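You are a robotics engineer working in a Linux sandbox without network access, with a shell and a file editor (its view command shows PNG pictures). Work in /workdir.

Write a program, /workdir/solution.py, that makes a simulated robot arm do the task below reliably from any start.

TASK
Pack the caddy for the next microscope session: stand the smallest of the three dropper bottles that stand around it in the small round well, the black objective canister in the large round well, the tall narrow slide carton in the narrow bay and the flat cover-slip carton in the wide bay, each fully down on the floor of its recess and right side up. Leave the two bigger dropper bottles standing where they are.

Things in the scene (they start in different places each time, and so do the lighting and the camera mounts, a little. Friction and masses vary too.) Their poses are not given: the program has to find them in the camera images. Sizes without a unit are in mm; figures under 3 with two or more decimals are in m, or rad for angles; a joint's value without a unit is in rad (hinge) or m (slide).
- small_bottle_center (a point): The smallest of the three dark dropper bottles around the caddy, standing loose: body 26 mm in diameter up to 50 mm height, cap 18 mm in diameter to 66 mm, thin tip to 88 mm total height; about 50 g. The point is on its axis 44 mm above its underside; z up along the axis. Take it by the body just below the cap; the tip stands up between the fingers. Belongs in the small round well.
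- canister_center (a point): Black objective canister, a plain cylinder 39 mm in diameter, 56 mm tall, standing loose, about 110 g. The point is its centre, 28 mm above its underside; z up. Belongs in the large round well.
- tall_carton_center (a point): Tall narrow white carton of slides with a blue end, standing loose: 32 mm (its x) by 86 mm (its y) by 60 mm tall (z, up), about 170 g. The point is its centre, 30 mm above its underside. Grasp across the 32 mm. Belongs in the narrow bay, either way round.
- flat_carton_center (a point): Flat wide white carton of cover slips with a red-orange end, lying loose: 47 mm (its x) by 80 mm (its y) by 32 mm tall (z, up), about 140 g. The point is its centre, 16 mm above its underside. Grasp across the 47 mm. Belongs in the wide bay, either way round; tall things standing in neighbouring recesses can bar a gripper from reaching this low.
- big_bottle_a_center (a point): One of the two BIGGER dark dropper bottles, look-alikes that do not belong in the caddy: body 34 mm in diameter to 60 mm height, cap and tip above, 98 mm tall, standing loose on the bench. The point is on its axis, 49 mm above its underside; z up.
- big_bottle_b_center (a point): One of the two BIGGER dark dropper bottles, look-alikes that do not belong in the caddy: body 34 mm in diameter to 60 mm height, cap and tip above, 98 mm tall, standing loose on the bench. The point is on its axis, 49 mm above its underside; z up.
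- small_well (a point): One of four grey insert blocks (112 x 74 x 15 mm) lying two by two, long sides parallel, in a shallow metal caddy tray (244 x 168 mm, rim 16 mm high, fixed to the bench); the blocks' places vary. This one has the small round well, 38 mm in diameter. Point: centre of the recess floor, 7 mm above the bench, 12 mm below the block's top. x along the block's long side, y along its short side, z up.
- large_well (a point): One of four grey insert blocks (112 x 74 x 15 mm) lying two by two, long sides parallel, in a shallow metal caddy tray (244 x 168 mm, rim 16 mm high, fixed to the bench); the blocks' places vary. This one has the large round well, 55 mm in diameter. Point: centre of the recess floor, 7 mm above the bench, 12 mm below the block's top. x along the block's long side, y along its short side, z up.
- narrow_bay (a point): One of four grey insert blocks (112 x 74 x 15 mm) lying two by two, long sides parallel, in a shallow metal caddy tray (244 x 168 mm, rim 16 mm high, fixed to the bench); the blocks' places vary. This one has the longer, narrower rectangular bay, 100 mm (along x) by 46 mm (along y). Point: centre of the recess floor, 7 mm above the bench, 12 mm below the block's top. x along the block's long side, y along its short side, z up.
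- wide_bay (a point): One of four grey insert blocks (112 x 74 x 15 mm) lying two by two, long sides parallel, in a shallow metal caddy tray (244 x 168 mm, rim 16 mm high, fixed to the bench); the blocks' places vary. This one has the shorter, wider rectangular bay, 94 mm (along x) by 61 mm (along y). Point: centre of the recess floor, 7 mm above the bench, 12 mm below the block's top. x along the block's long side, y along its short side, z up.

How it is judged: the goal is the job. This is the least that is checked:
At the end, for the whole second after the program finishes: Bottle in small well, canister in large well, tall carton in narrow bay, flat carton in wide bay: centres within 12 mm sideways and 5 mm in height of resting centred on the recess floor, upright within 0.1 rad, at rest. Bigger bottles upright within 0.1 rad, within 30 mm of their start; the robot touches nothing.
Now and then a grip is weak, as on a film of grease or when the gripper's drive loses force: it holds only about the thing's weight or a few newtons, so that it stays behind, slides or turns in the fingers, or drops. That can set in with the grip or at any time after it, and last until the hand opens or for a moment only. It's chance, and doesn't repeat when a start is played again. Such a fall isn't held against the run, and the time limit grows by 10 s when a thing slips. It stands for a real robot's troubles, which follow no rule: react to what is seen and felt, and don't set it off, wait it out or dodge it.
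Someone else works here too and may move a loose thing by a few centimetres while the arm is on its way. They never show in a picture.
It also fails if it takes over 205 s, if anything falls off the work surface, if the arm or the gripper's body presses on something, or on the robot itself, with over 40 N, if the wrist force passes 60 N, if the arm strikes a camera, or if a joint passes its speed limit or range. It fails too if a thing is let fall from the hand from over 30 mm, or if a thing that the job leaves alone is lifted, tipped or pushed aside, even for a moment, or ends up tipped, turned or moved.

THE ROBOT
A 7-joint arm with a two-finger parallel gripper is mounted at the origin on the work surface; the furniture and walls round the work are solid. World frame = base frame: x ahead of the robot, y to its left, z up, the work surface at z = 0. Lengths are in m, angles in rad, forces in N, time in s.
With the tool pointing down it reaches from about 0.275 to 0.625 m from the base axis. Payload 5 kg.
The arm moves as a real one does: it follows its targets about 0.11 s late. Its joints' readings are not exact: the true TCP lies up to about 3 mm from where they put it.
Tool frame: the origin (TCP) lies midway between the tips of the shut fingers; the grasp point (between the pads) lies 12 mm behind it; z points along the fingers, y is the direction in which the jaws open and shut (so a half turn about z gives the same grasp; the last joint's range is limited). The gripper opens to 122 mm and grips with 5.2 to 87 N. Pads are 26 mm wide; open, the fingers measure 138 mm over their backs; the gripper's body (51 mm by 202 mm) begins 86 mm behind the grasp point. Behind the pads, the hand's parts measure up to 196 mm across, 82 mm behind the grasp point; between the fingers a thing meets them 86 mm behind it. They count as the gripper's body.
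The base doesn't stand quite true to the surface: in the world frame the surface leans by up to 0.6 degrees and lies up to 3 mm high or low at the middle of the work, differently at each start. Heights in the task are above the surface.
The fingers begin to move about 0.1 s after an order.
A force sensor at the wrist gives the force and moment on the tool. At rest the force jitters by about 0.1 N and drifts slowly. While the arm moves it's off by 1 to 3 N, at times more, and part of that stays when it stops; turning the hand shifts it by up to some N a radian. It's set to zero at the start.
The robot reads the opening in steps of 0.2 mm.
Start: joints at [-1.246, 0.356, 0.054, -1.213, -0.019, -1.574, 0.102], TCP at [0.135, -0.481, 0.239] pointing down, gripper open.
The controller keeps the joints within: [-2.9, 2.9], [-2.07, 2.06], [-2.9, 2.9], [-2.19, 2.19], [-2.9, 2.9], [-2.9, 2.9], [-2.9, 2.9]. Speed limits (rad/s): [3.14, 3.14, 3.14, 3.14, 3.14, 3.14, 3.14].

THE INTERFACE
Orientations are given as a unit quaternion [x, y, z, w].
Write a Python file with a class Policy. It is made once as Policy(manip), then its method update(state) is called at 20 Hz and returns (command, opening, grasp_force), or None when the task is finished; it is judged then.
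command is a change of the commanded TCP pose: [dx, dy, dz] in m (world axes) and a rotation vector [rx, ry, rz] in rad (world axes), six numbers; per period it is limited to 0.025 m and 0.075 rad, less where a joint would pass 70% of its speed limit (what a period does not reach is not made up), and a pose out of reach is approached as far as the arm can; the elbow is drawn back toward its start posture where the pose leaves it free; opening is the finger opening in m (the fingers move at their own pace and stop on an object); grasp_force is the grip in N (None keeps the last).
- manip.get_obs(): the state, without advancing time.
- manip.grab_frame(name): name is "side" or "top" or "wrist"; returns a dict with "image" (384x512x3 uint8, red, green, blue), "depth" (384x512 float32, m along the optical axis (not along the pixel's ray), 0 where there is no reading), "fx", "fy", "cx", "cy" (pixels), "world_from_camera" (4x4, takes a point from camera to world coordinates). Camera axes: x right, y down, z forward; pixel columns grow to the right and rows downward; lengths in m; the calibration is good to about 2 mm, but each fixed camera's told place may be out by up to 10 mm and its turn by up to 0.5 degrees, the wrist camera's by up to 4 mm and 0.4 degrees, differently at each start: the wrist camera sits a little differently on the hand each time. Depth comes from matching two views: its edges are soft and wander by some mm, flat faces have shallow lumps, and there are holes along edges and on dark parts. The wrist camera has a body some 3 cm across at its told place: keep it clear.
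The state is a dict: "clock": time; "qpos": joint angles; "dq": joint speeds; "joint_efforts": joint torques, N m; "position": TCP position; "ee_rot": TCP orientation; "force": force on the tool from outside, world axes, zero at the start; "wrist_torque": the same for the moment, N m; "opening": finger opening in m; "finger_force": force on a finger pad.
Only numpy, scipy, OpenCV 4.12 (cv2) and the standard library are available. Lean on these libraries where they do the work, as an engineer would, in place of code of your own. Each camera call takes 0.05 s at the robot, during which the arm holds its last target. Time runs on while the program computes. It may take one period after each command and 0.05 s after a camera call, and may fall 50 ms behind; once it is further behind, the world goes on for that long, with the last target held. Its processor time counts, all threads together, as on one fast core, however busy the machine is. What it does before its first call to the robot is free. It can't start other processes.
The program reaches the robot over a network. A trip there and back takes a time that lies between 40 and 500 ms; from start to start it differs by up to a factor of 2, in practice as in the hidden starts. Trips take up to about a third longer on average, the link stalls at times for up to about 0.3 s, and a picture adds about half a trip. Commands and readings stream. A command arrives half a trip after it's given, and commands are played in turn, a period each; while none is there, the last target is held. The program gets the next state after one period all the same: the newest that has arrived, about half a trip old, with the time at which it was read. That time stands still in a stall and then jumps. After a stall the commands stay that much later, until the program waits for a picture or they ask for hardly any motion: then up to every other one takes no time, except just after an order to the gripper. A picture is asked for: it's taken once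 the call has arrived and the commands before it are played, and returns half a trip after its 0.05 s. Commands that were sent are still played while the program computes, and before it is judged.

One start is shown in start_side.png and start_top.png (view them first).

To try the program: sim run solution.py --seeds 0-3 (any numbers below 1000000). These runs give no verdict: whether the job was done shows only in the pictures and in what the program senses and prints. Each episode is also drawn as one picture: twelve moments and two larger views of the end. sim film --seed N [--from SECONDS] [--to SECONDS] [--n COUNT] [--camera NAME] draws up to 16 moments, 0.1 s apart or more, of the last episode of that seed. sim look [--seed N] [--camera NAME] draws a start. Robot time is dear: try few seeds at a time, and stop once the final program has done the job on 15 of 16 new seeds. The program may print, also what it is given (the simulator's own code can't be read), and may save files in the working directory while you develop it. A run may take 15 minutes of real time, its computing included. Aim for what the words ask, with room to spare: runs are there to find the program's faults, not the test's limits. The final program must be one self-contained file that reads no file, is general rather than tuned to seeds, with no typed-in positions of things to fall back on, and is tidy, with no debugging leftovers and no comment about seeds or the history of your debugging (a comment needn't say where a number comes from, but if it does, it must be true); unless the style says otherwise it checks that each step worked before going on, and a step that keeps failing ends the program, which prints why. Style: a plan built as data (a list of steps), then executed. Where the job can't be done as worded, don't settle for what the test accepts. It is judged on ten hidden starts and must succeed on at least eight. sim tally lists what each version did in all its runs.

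View /workdir/start_side.png

View /workdir/start_top.png

```bash
cd /workdir; ls -la; sim --help; sim run --help; sim film --help; sim look --help; nproc; python3 -V; python3 -c "import numpy, scipy, cv2; print(numpy.__version__, scipy.__version__, cv2.__version__)"; python3 -c "import matplotlib"
```

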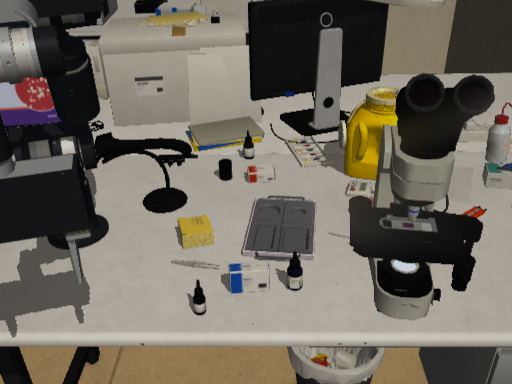

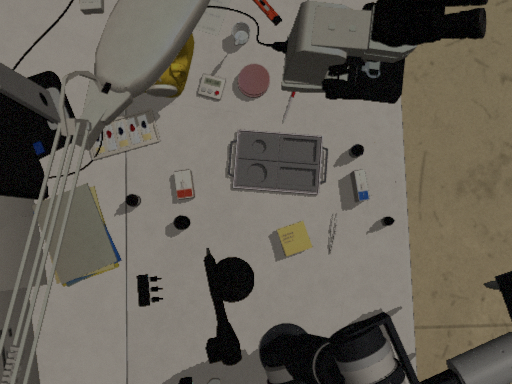

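```text
total 568
drwxr-xr-x  3 agent agent   4096 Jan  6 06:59 .
drwxr-xr-x 23 root  root    4096 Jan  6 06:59 ..
drwxr-xr-x  2 agent agent   4096 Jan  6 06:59 pics
-rw-r--r--  1 agent agent 255087 Jan  1  1970 start_side.png
-rw-r--r--  1 agent agent 311281 Jan  1  1970 start_top.png
usage: sim [-h] {run,look,film,tally} ...

positional arguments:
  {run,look,film,tally}

options:
  -h, --help            show this help message and exit
usage: sim run [-h] [--seeds SEEDS] [--film] program

positional arguments:
  program

options:
  -h, --help     show this help message and exit
  --seeds SEEDS
  --film
usage: sim film [-h] [--seed SEED] [--from START] [--to STOP] [--n N]
                [--camera CAMERA]

options:
  -h, --help       show this help message and exit
  --seed SEED
  --from START
  --to STOP
  --n N
  --camera CAMERA
usage: sim look [-h] [--seed SEED] [--camera CAMERA]

options:
  -h, --help       show this help message and exit
  --seed SEED
  --camera CAMERA
4
Python 3.13.15
2.3.5 1.16.1 4.12.0
Traceback (most recent call last):
  File "<string>", line 1, in <module>
    import matplotlib
ModuleNotFoundError: No module named 'matplotlib'
```

```bash
cd /workdir; for s in 1 2 3 4; do sim look --seed $s --camera top; done; sim look --seed 1 --camera wrist; sim look --seed 2 --camera side; ls pics; sim tally
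```

```text
picture: /workdir/pics/look_1.png
picture: /workdir/pics/look_2.png
picture: /workdir/pics/look_3.png
picture: /workdir/pics/look_4.png
picture: /workdir/pics/look_5.png
picture: /workdir/pics/look_6.png
look_1.png
look_2.png
look_3.png
look_4.png
look_5.png
look_6.png
no runs yet
```

```bash
cd /workdir; python3 -c "
import cv2,numpy as np
ims=[cv2.imread(f'pics/look_{i}.png') for i in range(1,7)]
print([i.shape for i in ims])
cv2.imwrite('m.png',np.vstack([np.hstack(ims[0:3]),np.hstack(ims[3:6])]))"
```

View /workdir/m.png

```text
[(384, 512, 3), (384, 512, 3), (384, 512, 3), (384, 512, 3), (384, 512, 3), (384, 512, 3)]
```

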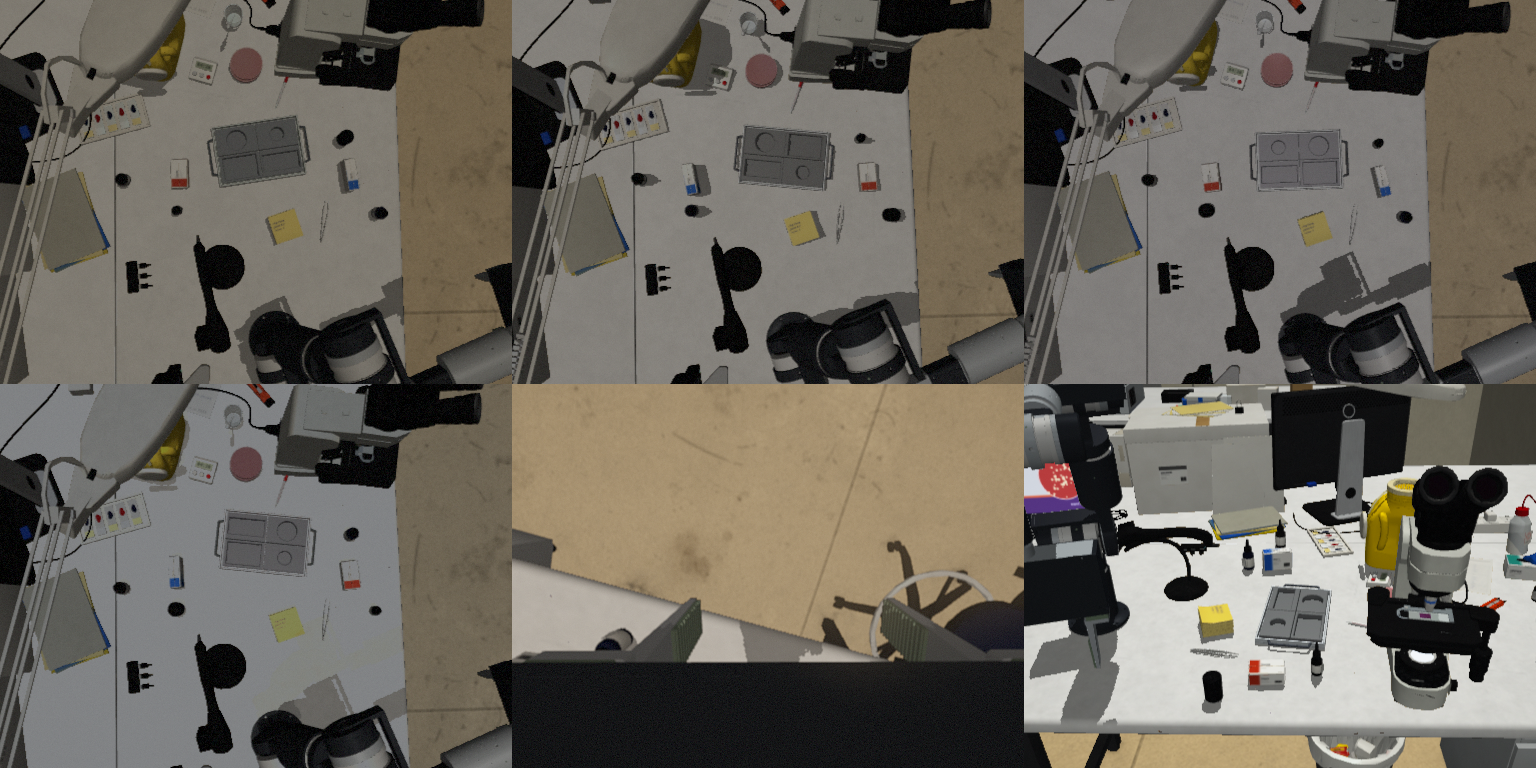

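```bash
cd /workdir; mkdir -p data; cat > probe0.py <<'E'
import numpy as np, pickle, time, os
class Policy:
    def __init__(s, m):
        s.m=m; s.n=0
    def update(s, st):
        s.n+=1
        if s.n==1:
            d={k:s.m.grab_frame(k) for k in ('top','side','wrist')}
            d['st']=st
            k=len(os.listdir('data'))
            pickle.dump(d,open(f'data/p0_{k}.pkl','wb'))
            print(st)
            for k in ('top','side','wrist'): print(k,{a:b for a,b in d[k].items() if a not in('image','depth')})
        print(st['clock'])
        if s.n>4: return None
        return np.zeros(6),0.12,None
E
sim run probe0.py --seeds 1; ls data pics
```

```text
seed 1: ran (2.97 s)
  peaks (forces smoothed over 0.04 s; joint_speed as a share of its limit): {'wrist_N': 1.01, 'joint_speed': 0.01}
  printed:
    {'clock': 0.0, 'qpos': array([-1.251331  ,  0.36034962,  0.05771482, -1.22045943, -0.01384824,
           -1.57274771,  0.10394821]), 'dq': array([-0.00167519,  0.00747229,  0.0018231 , -0.01042324,  0.00219849,
           -0.00060278,  0.00048275]), 'joint_efforts': array([ -0.08747004, -22.15235618,  -0.91531625,  12.13387006,
            -1.16506879,   0.02563826,   0.06626125]), 'position': array([ 0.13498798, -0.47897202,  0.2330409 ]), 'ee_rot': array([ 0.79573499, -0.60560938, -0.00318742, -0.00573949]), 'force': array([0., 0., 0.]), 'wrist_torque': array([ 0.00295481, -0.00676048,  0.00200016]), 'finger_force': 0.0, 'opening': 0.12198}
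    top {'fx': 490.08267124249613, 'fy': 490.08267124249613, 'cx': 252.73315639458264, 'cy': 178.2974296376684, 'world_from_camera': array([[-0.01912219, -0.99889087,  0.04302759,  0.37690398],
           [-0.99981045,  0.01894679, -0.0044805 ,  0.07392054],
           [ 0.00366029, -0.04310511, -0.99906384,  1.36986784],
           [ 0.        ,  0.        ,  0.        ,  1.        ]])}
    side {'fx': 507.2593245252477, 'fy': 507.2593245252477, 'cx': 254.40128714732703, 'cy': 194.97577608734548, 'world_from_camera': array([[ 0.99869305,  0.00863732, -0.05037447,  0.5183803 ],
           [ 0.04712765, -0.53703526,  0.84224231, -1.06414344],
           [-0.01977815, -0.84351558, -0.53674044,  0.75295536],
           [ 0.        ,  0.        ,  0.        ,  1.        ]])}
    wrist {'fx': 280.9446039283475, 'fy': 280.9446039283475, 'cx': 257.4748669600829, 'cy': 192.07549612671752, 'world_from_camera': array([[-0.9638436 , -0.26007677, -0.05801376,  0.16977063],
           [-0.26640446,  0.93571978,  0.23120806, -0.54197994],
           [-0.00584722,  0.23830353, -0.97117312,  0.41311255],
           [ 0.        ,  0.        ,  0.        ,  1.        ]])}
    0.0
    1.225
    1.3
    1.3417
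    1.3833
seed 1 drawn, picture: /workdir/pics/film_1_1.png
1 run
data:
p0_0.pkl

pics:
film_1_1.png
look_1.png
look_2.png
look_3.png
look_4.png
look_5.png
look_6.png
```

```bash
cd /workdir; cat > viz.py <<'E'
import numpy as np, cv2, pickle
def cloud(f):
    d=f['depth']; v,u=np.mgrid[:d.shape[0],:d.shape[1]]
    P=np.stack([(u-f['cx'])/f['fx']*d,(v-f['cy'])/f['fy']*d,d],-1)
    T=f['world_from_camera']; return P@T[:3,:3].T+T[:3,3], d>0
def hmap(frames,x0=-0.1,x1=0.9,y0=-0.6,y1=0.6,res=0.003,zmax=0.5,zmin=-0.01):
    H=np.full((int((x1-x0)/res),int((y1-y0)/res)),-1.)
    for f in frames:
        P,ok=cloud(f); P=P[ok]
        i=((x1-P[:,0])/res).astype(int); j=((y1-P[:,1])/res).astype(int)
        k=(i>=0)&(j>=0)&(i<H.shape[0])&(j<H.shape[1])
        np.maximum.at(H,(i[k],j[k]),P[k,2])
    im=cv2.applyColorMap((np.clip((H-zmin)/(zmax-zmin),0,1)*255).astype(np.uint8),cv2.COLORMAP_TURBO); im[H<-0.5]=0
    return im,H
def zimg(f,lo,hi):
    P,ok=cloud(f)
    im=cv2.applyColorMap((np.clip((P[...,2]-lo)/(hi-lo),0,1)*255).astype(np.uint8),cv2.COLORMAP_TURBO); im[~ok]=0
    return im
E
python3 -c "
from viz import *
d=pickle.load(open('data/p0_0.pkl','rb'))
im,H=hmap([d['top'],d['side']],res=0.004,zmax=0.6)
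im=cv2.resize(im,None,fx=4,fy=4,interpolation=0)
for x in np.arange(0,0.9,0.1):
    r=int((0.9-x)*1000); cv2.line(im,(0,r),(1200,r),(255,255,255),1); cv2.putText(im,'%.1f'%x,(0,r),0,0.5,(255,255,255))
for y in np.arange(-0.5,0.6,0.1):
    c=int((0.6-y)*1000); cv2.line(im,(c,0),(c,1000),(255,255,255),1); cv2.putText(im,'%.1f'%y,(c,12),0,0.5,(255,255,255))
cv2.imwrite('m.png',im)
a=np.hstack([d['top']['image'][...,::-1],zimg(d['top'],-0.02,0.1)]);b=np.hstack([d['side']['image'][...,::-1],zimg(d['side'],-0.02,0.1)])
cv2.imwrite('m2.png',cv2.resize(np.vstack([a,b]),None,fx=1.6,fy=1.6,interpolation=0))
"
```

View /workdir/m.png

View /workdir/m2.png

View /workdir/pics/film_1_1.png

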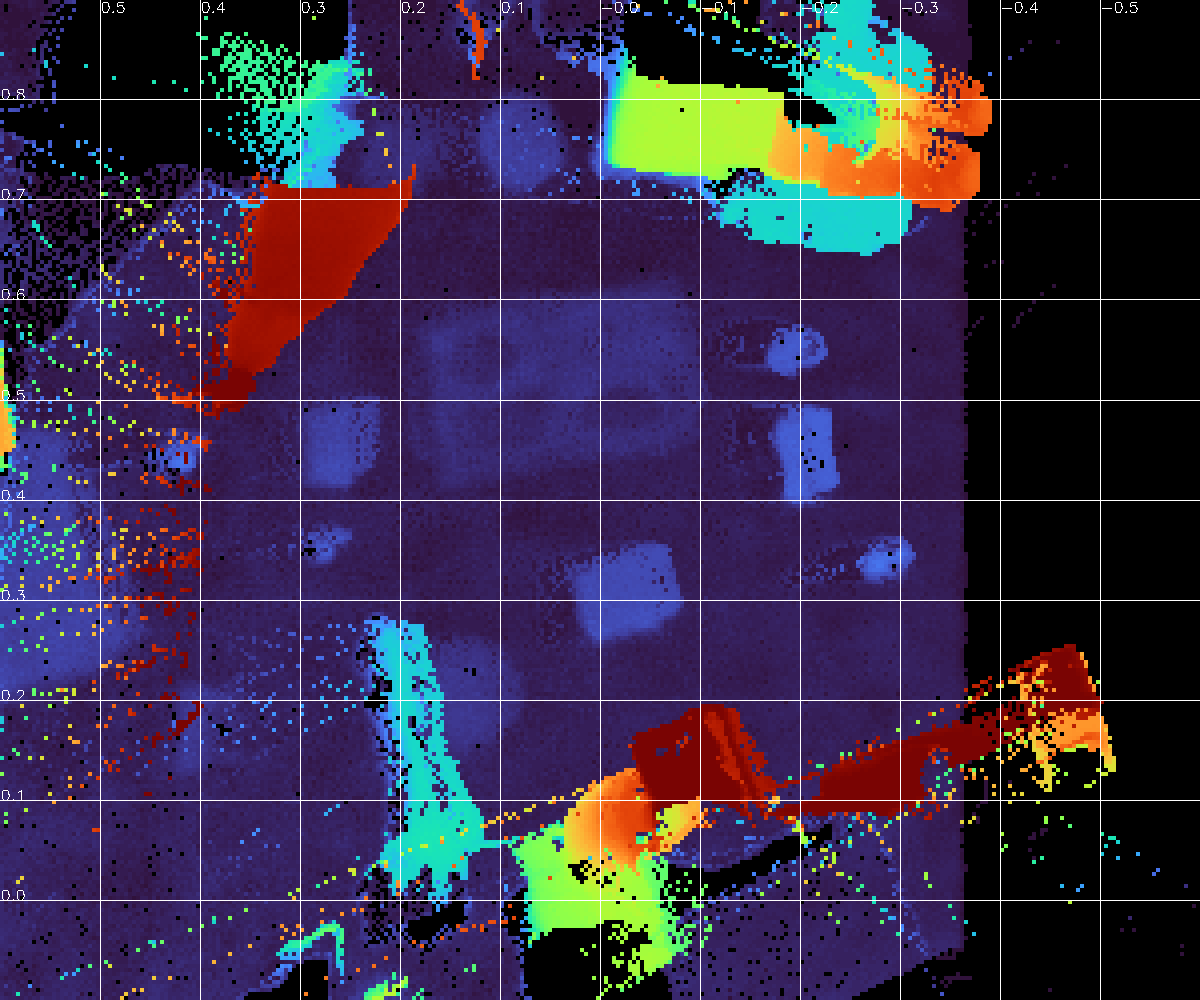

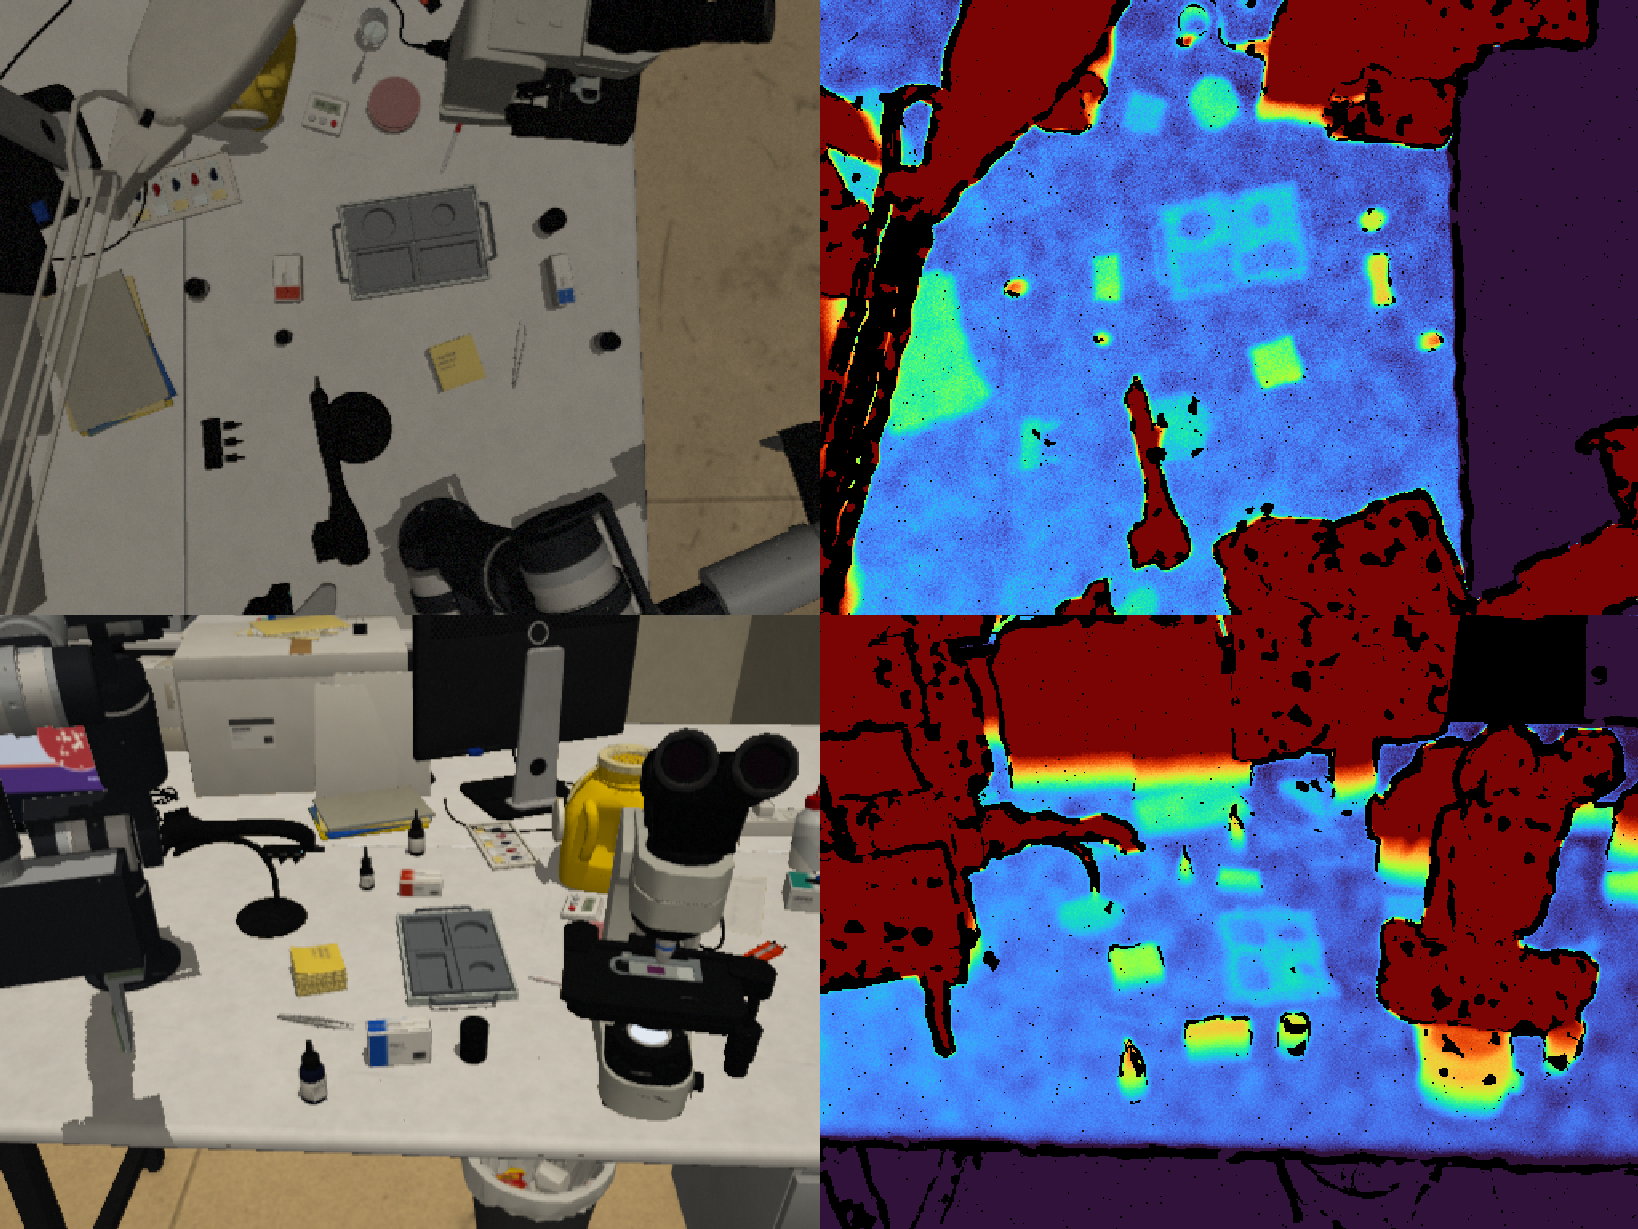

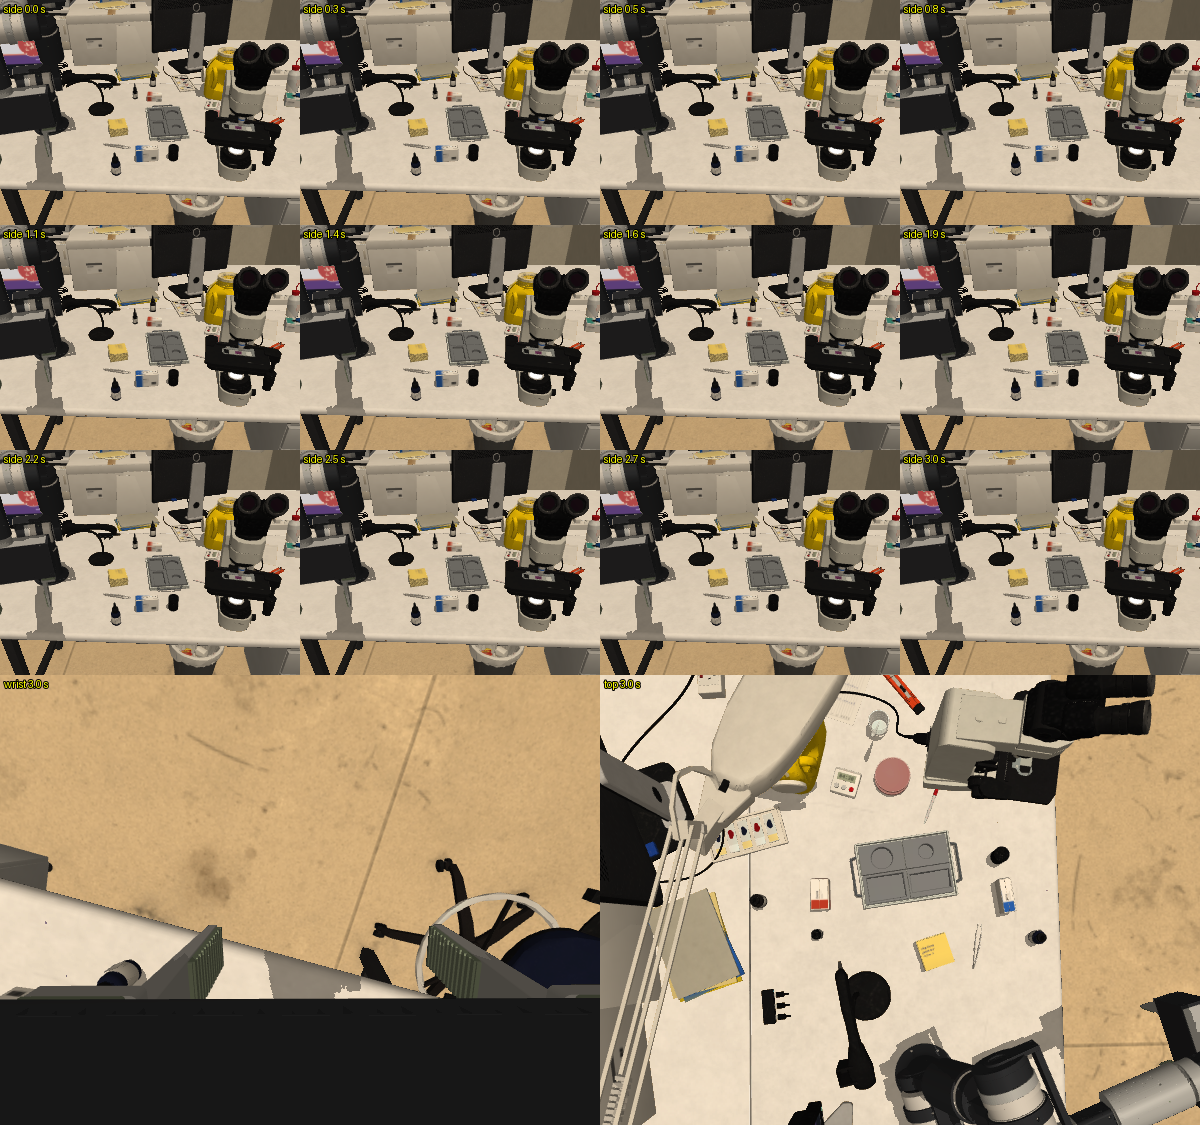

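```bash
cd /workdir; python3 -c "
from viz import *
from scipy.spatial.transform import Rotation as R
np.set_printoptions(precision=4,suppress=True,linewidth=250)
d=pickle.load(open('data/p0_0.pkl','rb'))
st=d['st'];T=np.eye(4);T[:3,:3]=R.from_quat(st['ee_rot']).as_matrix();T[:3,3]=st['position']
print(T);print(np.linalg.inv(T)@d['wrist']['world_from_camera'])
im,H=hmap([d['top']],res=0.025,x0=-0.1,x1=0.85)
np.set_printoptions(linewidth=300,threshold=100000)
print('    ',' '.join('%3d'%round(100*(0.6-0.025*(j+.5))) for j in range(H.shape[1])))
for i in range(H.shape[0]): print('%4d'%round(100*(0.85-0.025*(i+.5))),' '.join('%3d'%(100*h) if h>0.015 else '  .' for h in H[i]))
f=d['wrist']
D=cv2.applyColorMap((np.clip(f['depth']/0.4,0,1)*255).astype(np.uint8),cv2.COLORMAP_TURBO)
cv2.imwrite('m.png',cv2.resize(np.hstack([f['image'][...,::-1],D]),None,fx=1.6,fy=1.6,interpolation=0))
"
```

View /workdir/m.png

```text
[[ 0.2665 -0.9638  0.0019  0.135 ]
 [-0.9638 -0.2664  0.013  -0.479 ]
 [-0.012  -0.0053 -0.9999  0.233 ]
 [ 0.      0.      0.      1.    ]]
[[ 0.     -0.974  -0.2266  0.0678]
 [ 1.      0.0001 -0.0006 -0.0177]
 [ 0.0006 -0.2266  0.974  -0.1808]
 [ 0.      0.      0.      1.    ]]
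      59  56  54  51  49  46  44  41  39  36  34  31  29  26  24  21  19  16  14  11   9   6   4   1  -1  -4  -6  -9 -11 -14 -16 -19 -21 -24 -26 -29 -31 -34 -36 -39 -41 -44 -46 -49 -51 -54 -56
  84   .   2   3   .   .   .   .   .   .   .   .   .   .  10  18   .   .   .   8   9   .   2   5   7  20  27   .   .   .   .   .   .   .   .   .   .   .   .   .   8   2   .   .   .   .   .   .
  81   .   .   4   .   .   .   .   .   .   .   .   .   9  11  24   .   .   .   .   .   .   .   .   .  26  30  31  31  31  31  32  33   .   .   .   .   .   .   .   .   .   .   .   .   .   .   .
  79   4   2   5   .   .   .   .   .   .   .   .   .  10  10  28   .   .   .   .   2   3   2   .   .  28  30  30  31  31  31  31  39   .   .   .   .   .   .  24   .   .   .   .   .   .   .   .
  76   4   7   .  12   .   .   .   .   .   .   .   .  17  16   1  38   1   1   .   3   3   2   2   4  29  31  31  31  31  31  38  41  42  45   .  44  45  25  25   .   .   .   .   .   .   .   .
  74   8   8  16  17  21   .   .   .   .   .  52  18  20  17   1  42  52   .   .   2   3   3   2   5  29  30  30  31  31  31  39  42  43  45  46  48  49  50  48   .   .   .   .   .   .   .   .
  71   6   4   .  17  30  27   .   4   8  10  56  57  57  57  57  57  56   .   .   1   2   2   .   1   4   5   5   8  28  27  33  40  44  45  46  48  49  50  48   .   .   .   .   .   .   .   .
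  69   8  17   .   .  33  35  36  10  13  54  57  57  57  57  57  56  55   .   .   .   .   .   .   .   .   .   .   .  16  17  17  17  17  17  17  17  49  50  47   .   .   .   .   .   .   .   .
  66  11  20   .   .   .  40  45  43  17  55  58  58  58  57  57  56   .   .   .   .   .   .   .   .   .   .   .   .  14  15  17  17  17  17  17  17   3   .   .   .   .   .   .   .   .   .   .
  64  11   .   .   .  35   4  48  52  52  55  58  58  58  58  57   .   .   .   .   .   .   .   .   .   .   .   .   .   .   .   .   .   .  16  17   .   .   .   .   .   .   .   .   .   .   .   .
  61  12   .  19   5  37  33   .   .  61  61  58  58  58  58  56   .   .   .   .   .   .   .   .   .   .   .   1   .   .   .   .   .   .   .   .   .   .   .   .   .   .   .   .   .   .   .   .
  59  18  23   3   8  41  42  22  46  61  63  58  58  58  57   .   .   .   .   .   1   2   1   1   2   1   2   .   .   .   .   .   .   .   .   .   .   .   .   .   .   .   .   .   .   .   .   .
  56  21  24  32  34  17   .  53  54  63  57  57  57  56   .   .   .   .   2   1   .   1   1   1   1   1   1   1   .   .   .   4   5   3   .   .   .   .   .   .   .   .   .   .   .   .   .   .
  54  28  22  27  38  44  48  51  52  63  61  58  57   .   .   .   .   .   1   1   .   2   2   2   2   1   1   2   .   .   .   4   5   4   .   .   .   .   .   .   .   .   .   .   .   .   .   .
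  51  29  25  32   .  38  50  54  60  65  66  62   .   .   .   .   .   .   1   1   2   2   1   1   2   1   1   1   .   .   .   .   2   .   .   .   .   .   .   .   .   .   .   .   .   .   .   .
  49  30  31  33  39  27  45  47  54  60  64   .   .   3   3   .   .   .   2   1   .   .   .   1   1   .   .   .   .   .   .   .   5   4   .   .   .   .   .   .   .   .   .   .   .   .   .   .
  46  31  29  37  42  48  52  54  51  54   .   .   .   3   3   2   .   .   1   1   .   .   .   1   1   1   1   1   .   .   .   1   5   5   .   .   .   .   .   .   .   .   .   .   .   .   .   .
  44  30   7  23   .  38   1  56  61   .   .   .   .   3   4   3   .   .   .   1   .   .   .   .   .   .   .   .   .   .   .   .   5   5   .   .   .   .   .   .   .   .   .   .   .   .   .   .
  41  23  24  33  37  37  49  53  63  62   .   .   .   3   4   2   .   .   .   .   .   .   .   .   .   .   .   .   .   .   .   .   6   5   .   .   .   .   .   .   .   .   .   .   .   .   .   .
  39  32  36  39  47  49  56  61  63  63   .   .   .   .   .   .   .   .   .   .   .   .   .   .   .   .   .   .   .   .   .   .   4   4   .   .   .   .   .   .   .   .   .   .   .   .   .   .
  36  20  25  29  32  44  43  53  58  57   .   .   .   5   5   .   .   .   .   .   .   .   .   .   .   .   .   .   .   .   .   .   .   .   .   .   2   .   .   .   .   .   .   .   .   .   .   .
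  34  20  23  30  50  54  60  64  64  64   .   .   .   5   5   .   .   .   .   .   .   .   .   .   3   3   3   1   .   .   .   .   .   .   .   7   7   2   .   .   .   .   .   .   .   .   .   .
  31  36  41  45  51  53  56  65  58   .   .   .   .   .   .   .   .   .   .   .   .   .   .   1   4   4   3   2   .   .   .   .   .   .   .   3   4   .   .   .   .   .   .   .   .   .   .   .
  29  31  34  32  46  49  61  67  69   .   .   .   .   .   .   4   7   .   .   .   .   .   .   .   4   4   4   4   .   .   .   .   .   .   .   .   .   .   .   .   .   .   .   .   .   .   .   .
  26  23  29  32  39  41   1  56  66   .   .   .   .   .   .   3  16  14   .   .   .   .   .   .   4   4   3   2   .   .   .   .   .   .   .   .   .   .   .   .   .   .   .   .   .   .   .   .
  24  21   3   3   3  55  60  62  67   .   .   .   .   .   .   7  17  17   2   1   1   .   .   .   .   .   .   .   .   .   .   .   .   .   .   .   .   .   .   .   .   .   .  36   .   .   .   .
  21   4  26  44  50  54  51  67  67   2   1   .   .   .   .   5  17  17   6   2   2   .   .   .   .   .   .   .   .   .   .   .   .   .   .   .   .   .   .   .   .  42  41  37  32   .   .   .
  19  36  28  32   .  48  56  57  72  73   1   .   .   .   .   4  16  18   4   2   2   .   .   .   .   .   .  60  62  60  59   .   .   .   .   .   .   .   .   .   .  40  41  25   .   .   .   .
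  16  23  30  41  46  48  60  67  70   2   .   .   .   .   .   2  15  18   1   2   2   .   .   .   .   .  62  62  62  62  59   .   .   .   .   .  59  59  59   .   .   .  39  30   .   .   .   .
  14  27  35   .  44  55  59   .   2   1   1   .   .   .   .   .  11  18  17   .   .   .   .   .   .  44  61  63  63  62  59  56   .   .  59  60  61  61  60  52   .   .  38  32   .   .   .   .
  11   .  35  45  51   .  61  65   .   .   .   .   .   .   .   .   7  18  18   .   .   .   .   .  43  49  60  62  63  63  62  59  37  60  61  61  61  61  45  44  43  38  39  35   .   .   .   .
   9  30   .  42   .   .   .   .   .   .   .   .   .   .   .   .   8  19  19   .   .   .   .  38  45  50  54  61  62  62  62  59  60  60  61  61  61  60  58  36  35  35  32  27   .   .   .   .
   6  22   .   .  51   .   .   .   .   .   .   .   .   .   .   .  17  19  19  19   .  26  27  38  44  49  51  53   .   .   8  55  32  51  33  44  41   .   .   .   .  29   .  24   .  21   .   .
   4   .   .   .   .   .   .   .   .   .   .   .   .   .   .   4  17  19  19  18   .  26  27  35  40  44  48   7   7   2   4   2   .  35  41   .  39   .   .   .   .   .  21   .   .  15  12   7
   1  37   .   .   .   .   .   .   .   .   .   .   .   .   .   4  17  17  17  16   .  11  27  29  34  36   .   .   .   .   .   .   .  38  26  23   4  28  26   .   .   .   .  13  11   .   .   6
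  -1   .   .   .   .   .   .   .   .   .   .   .   .   .  16   2   .   .  13   5   .  11  27  28  30  31  32   .   .   .   .   .   .   .  29  19  25   3  22  20   .   .   .  31   .   .   .   .
  -4   .   .   .   .   .   .   .   .   .   .   .  21  24  25   2   5   4   4   3   .   9  26  27  28   .   .   .   .   .   .   .   .   .   .   .  21  10   .   .  14   .   .   .   .   .   .   .
  -6   .   .   .   .   .   .   .   .   .   .   6  19  14  18   .   1   .   .   .   .   4   .   .   .   .   .   .   .   .   .   .   .   .   .   .   .   .   3   .   .   .   .   .   .   .   .   .
```

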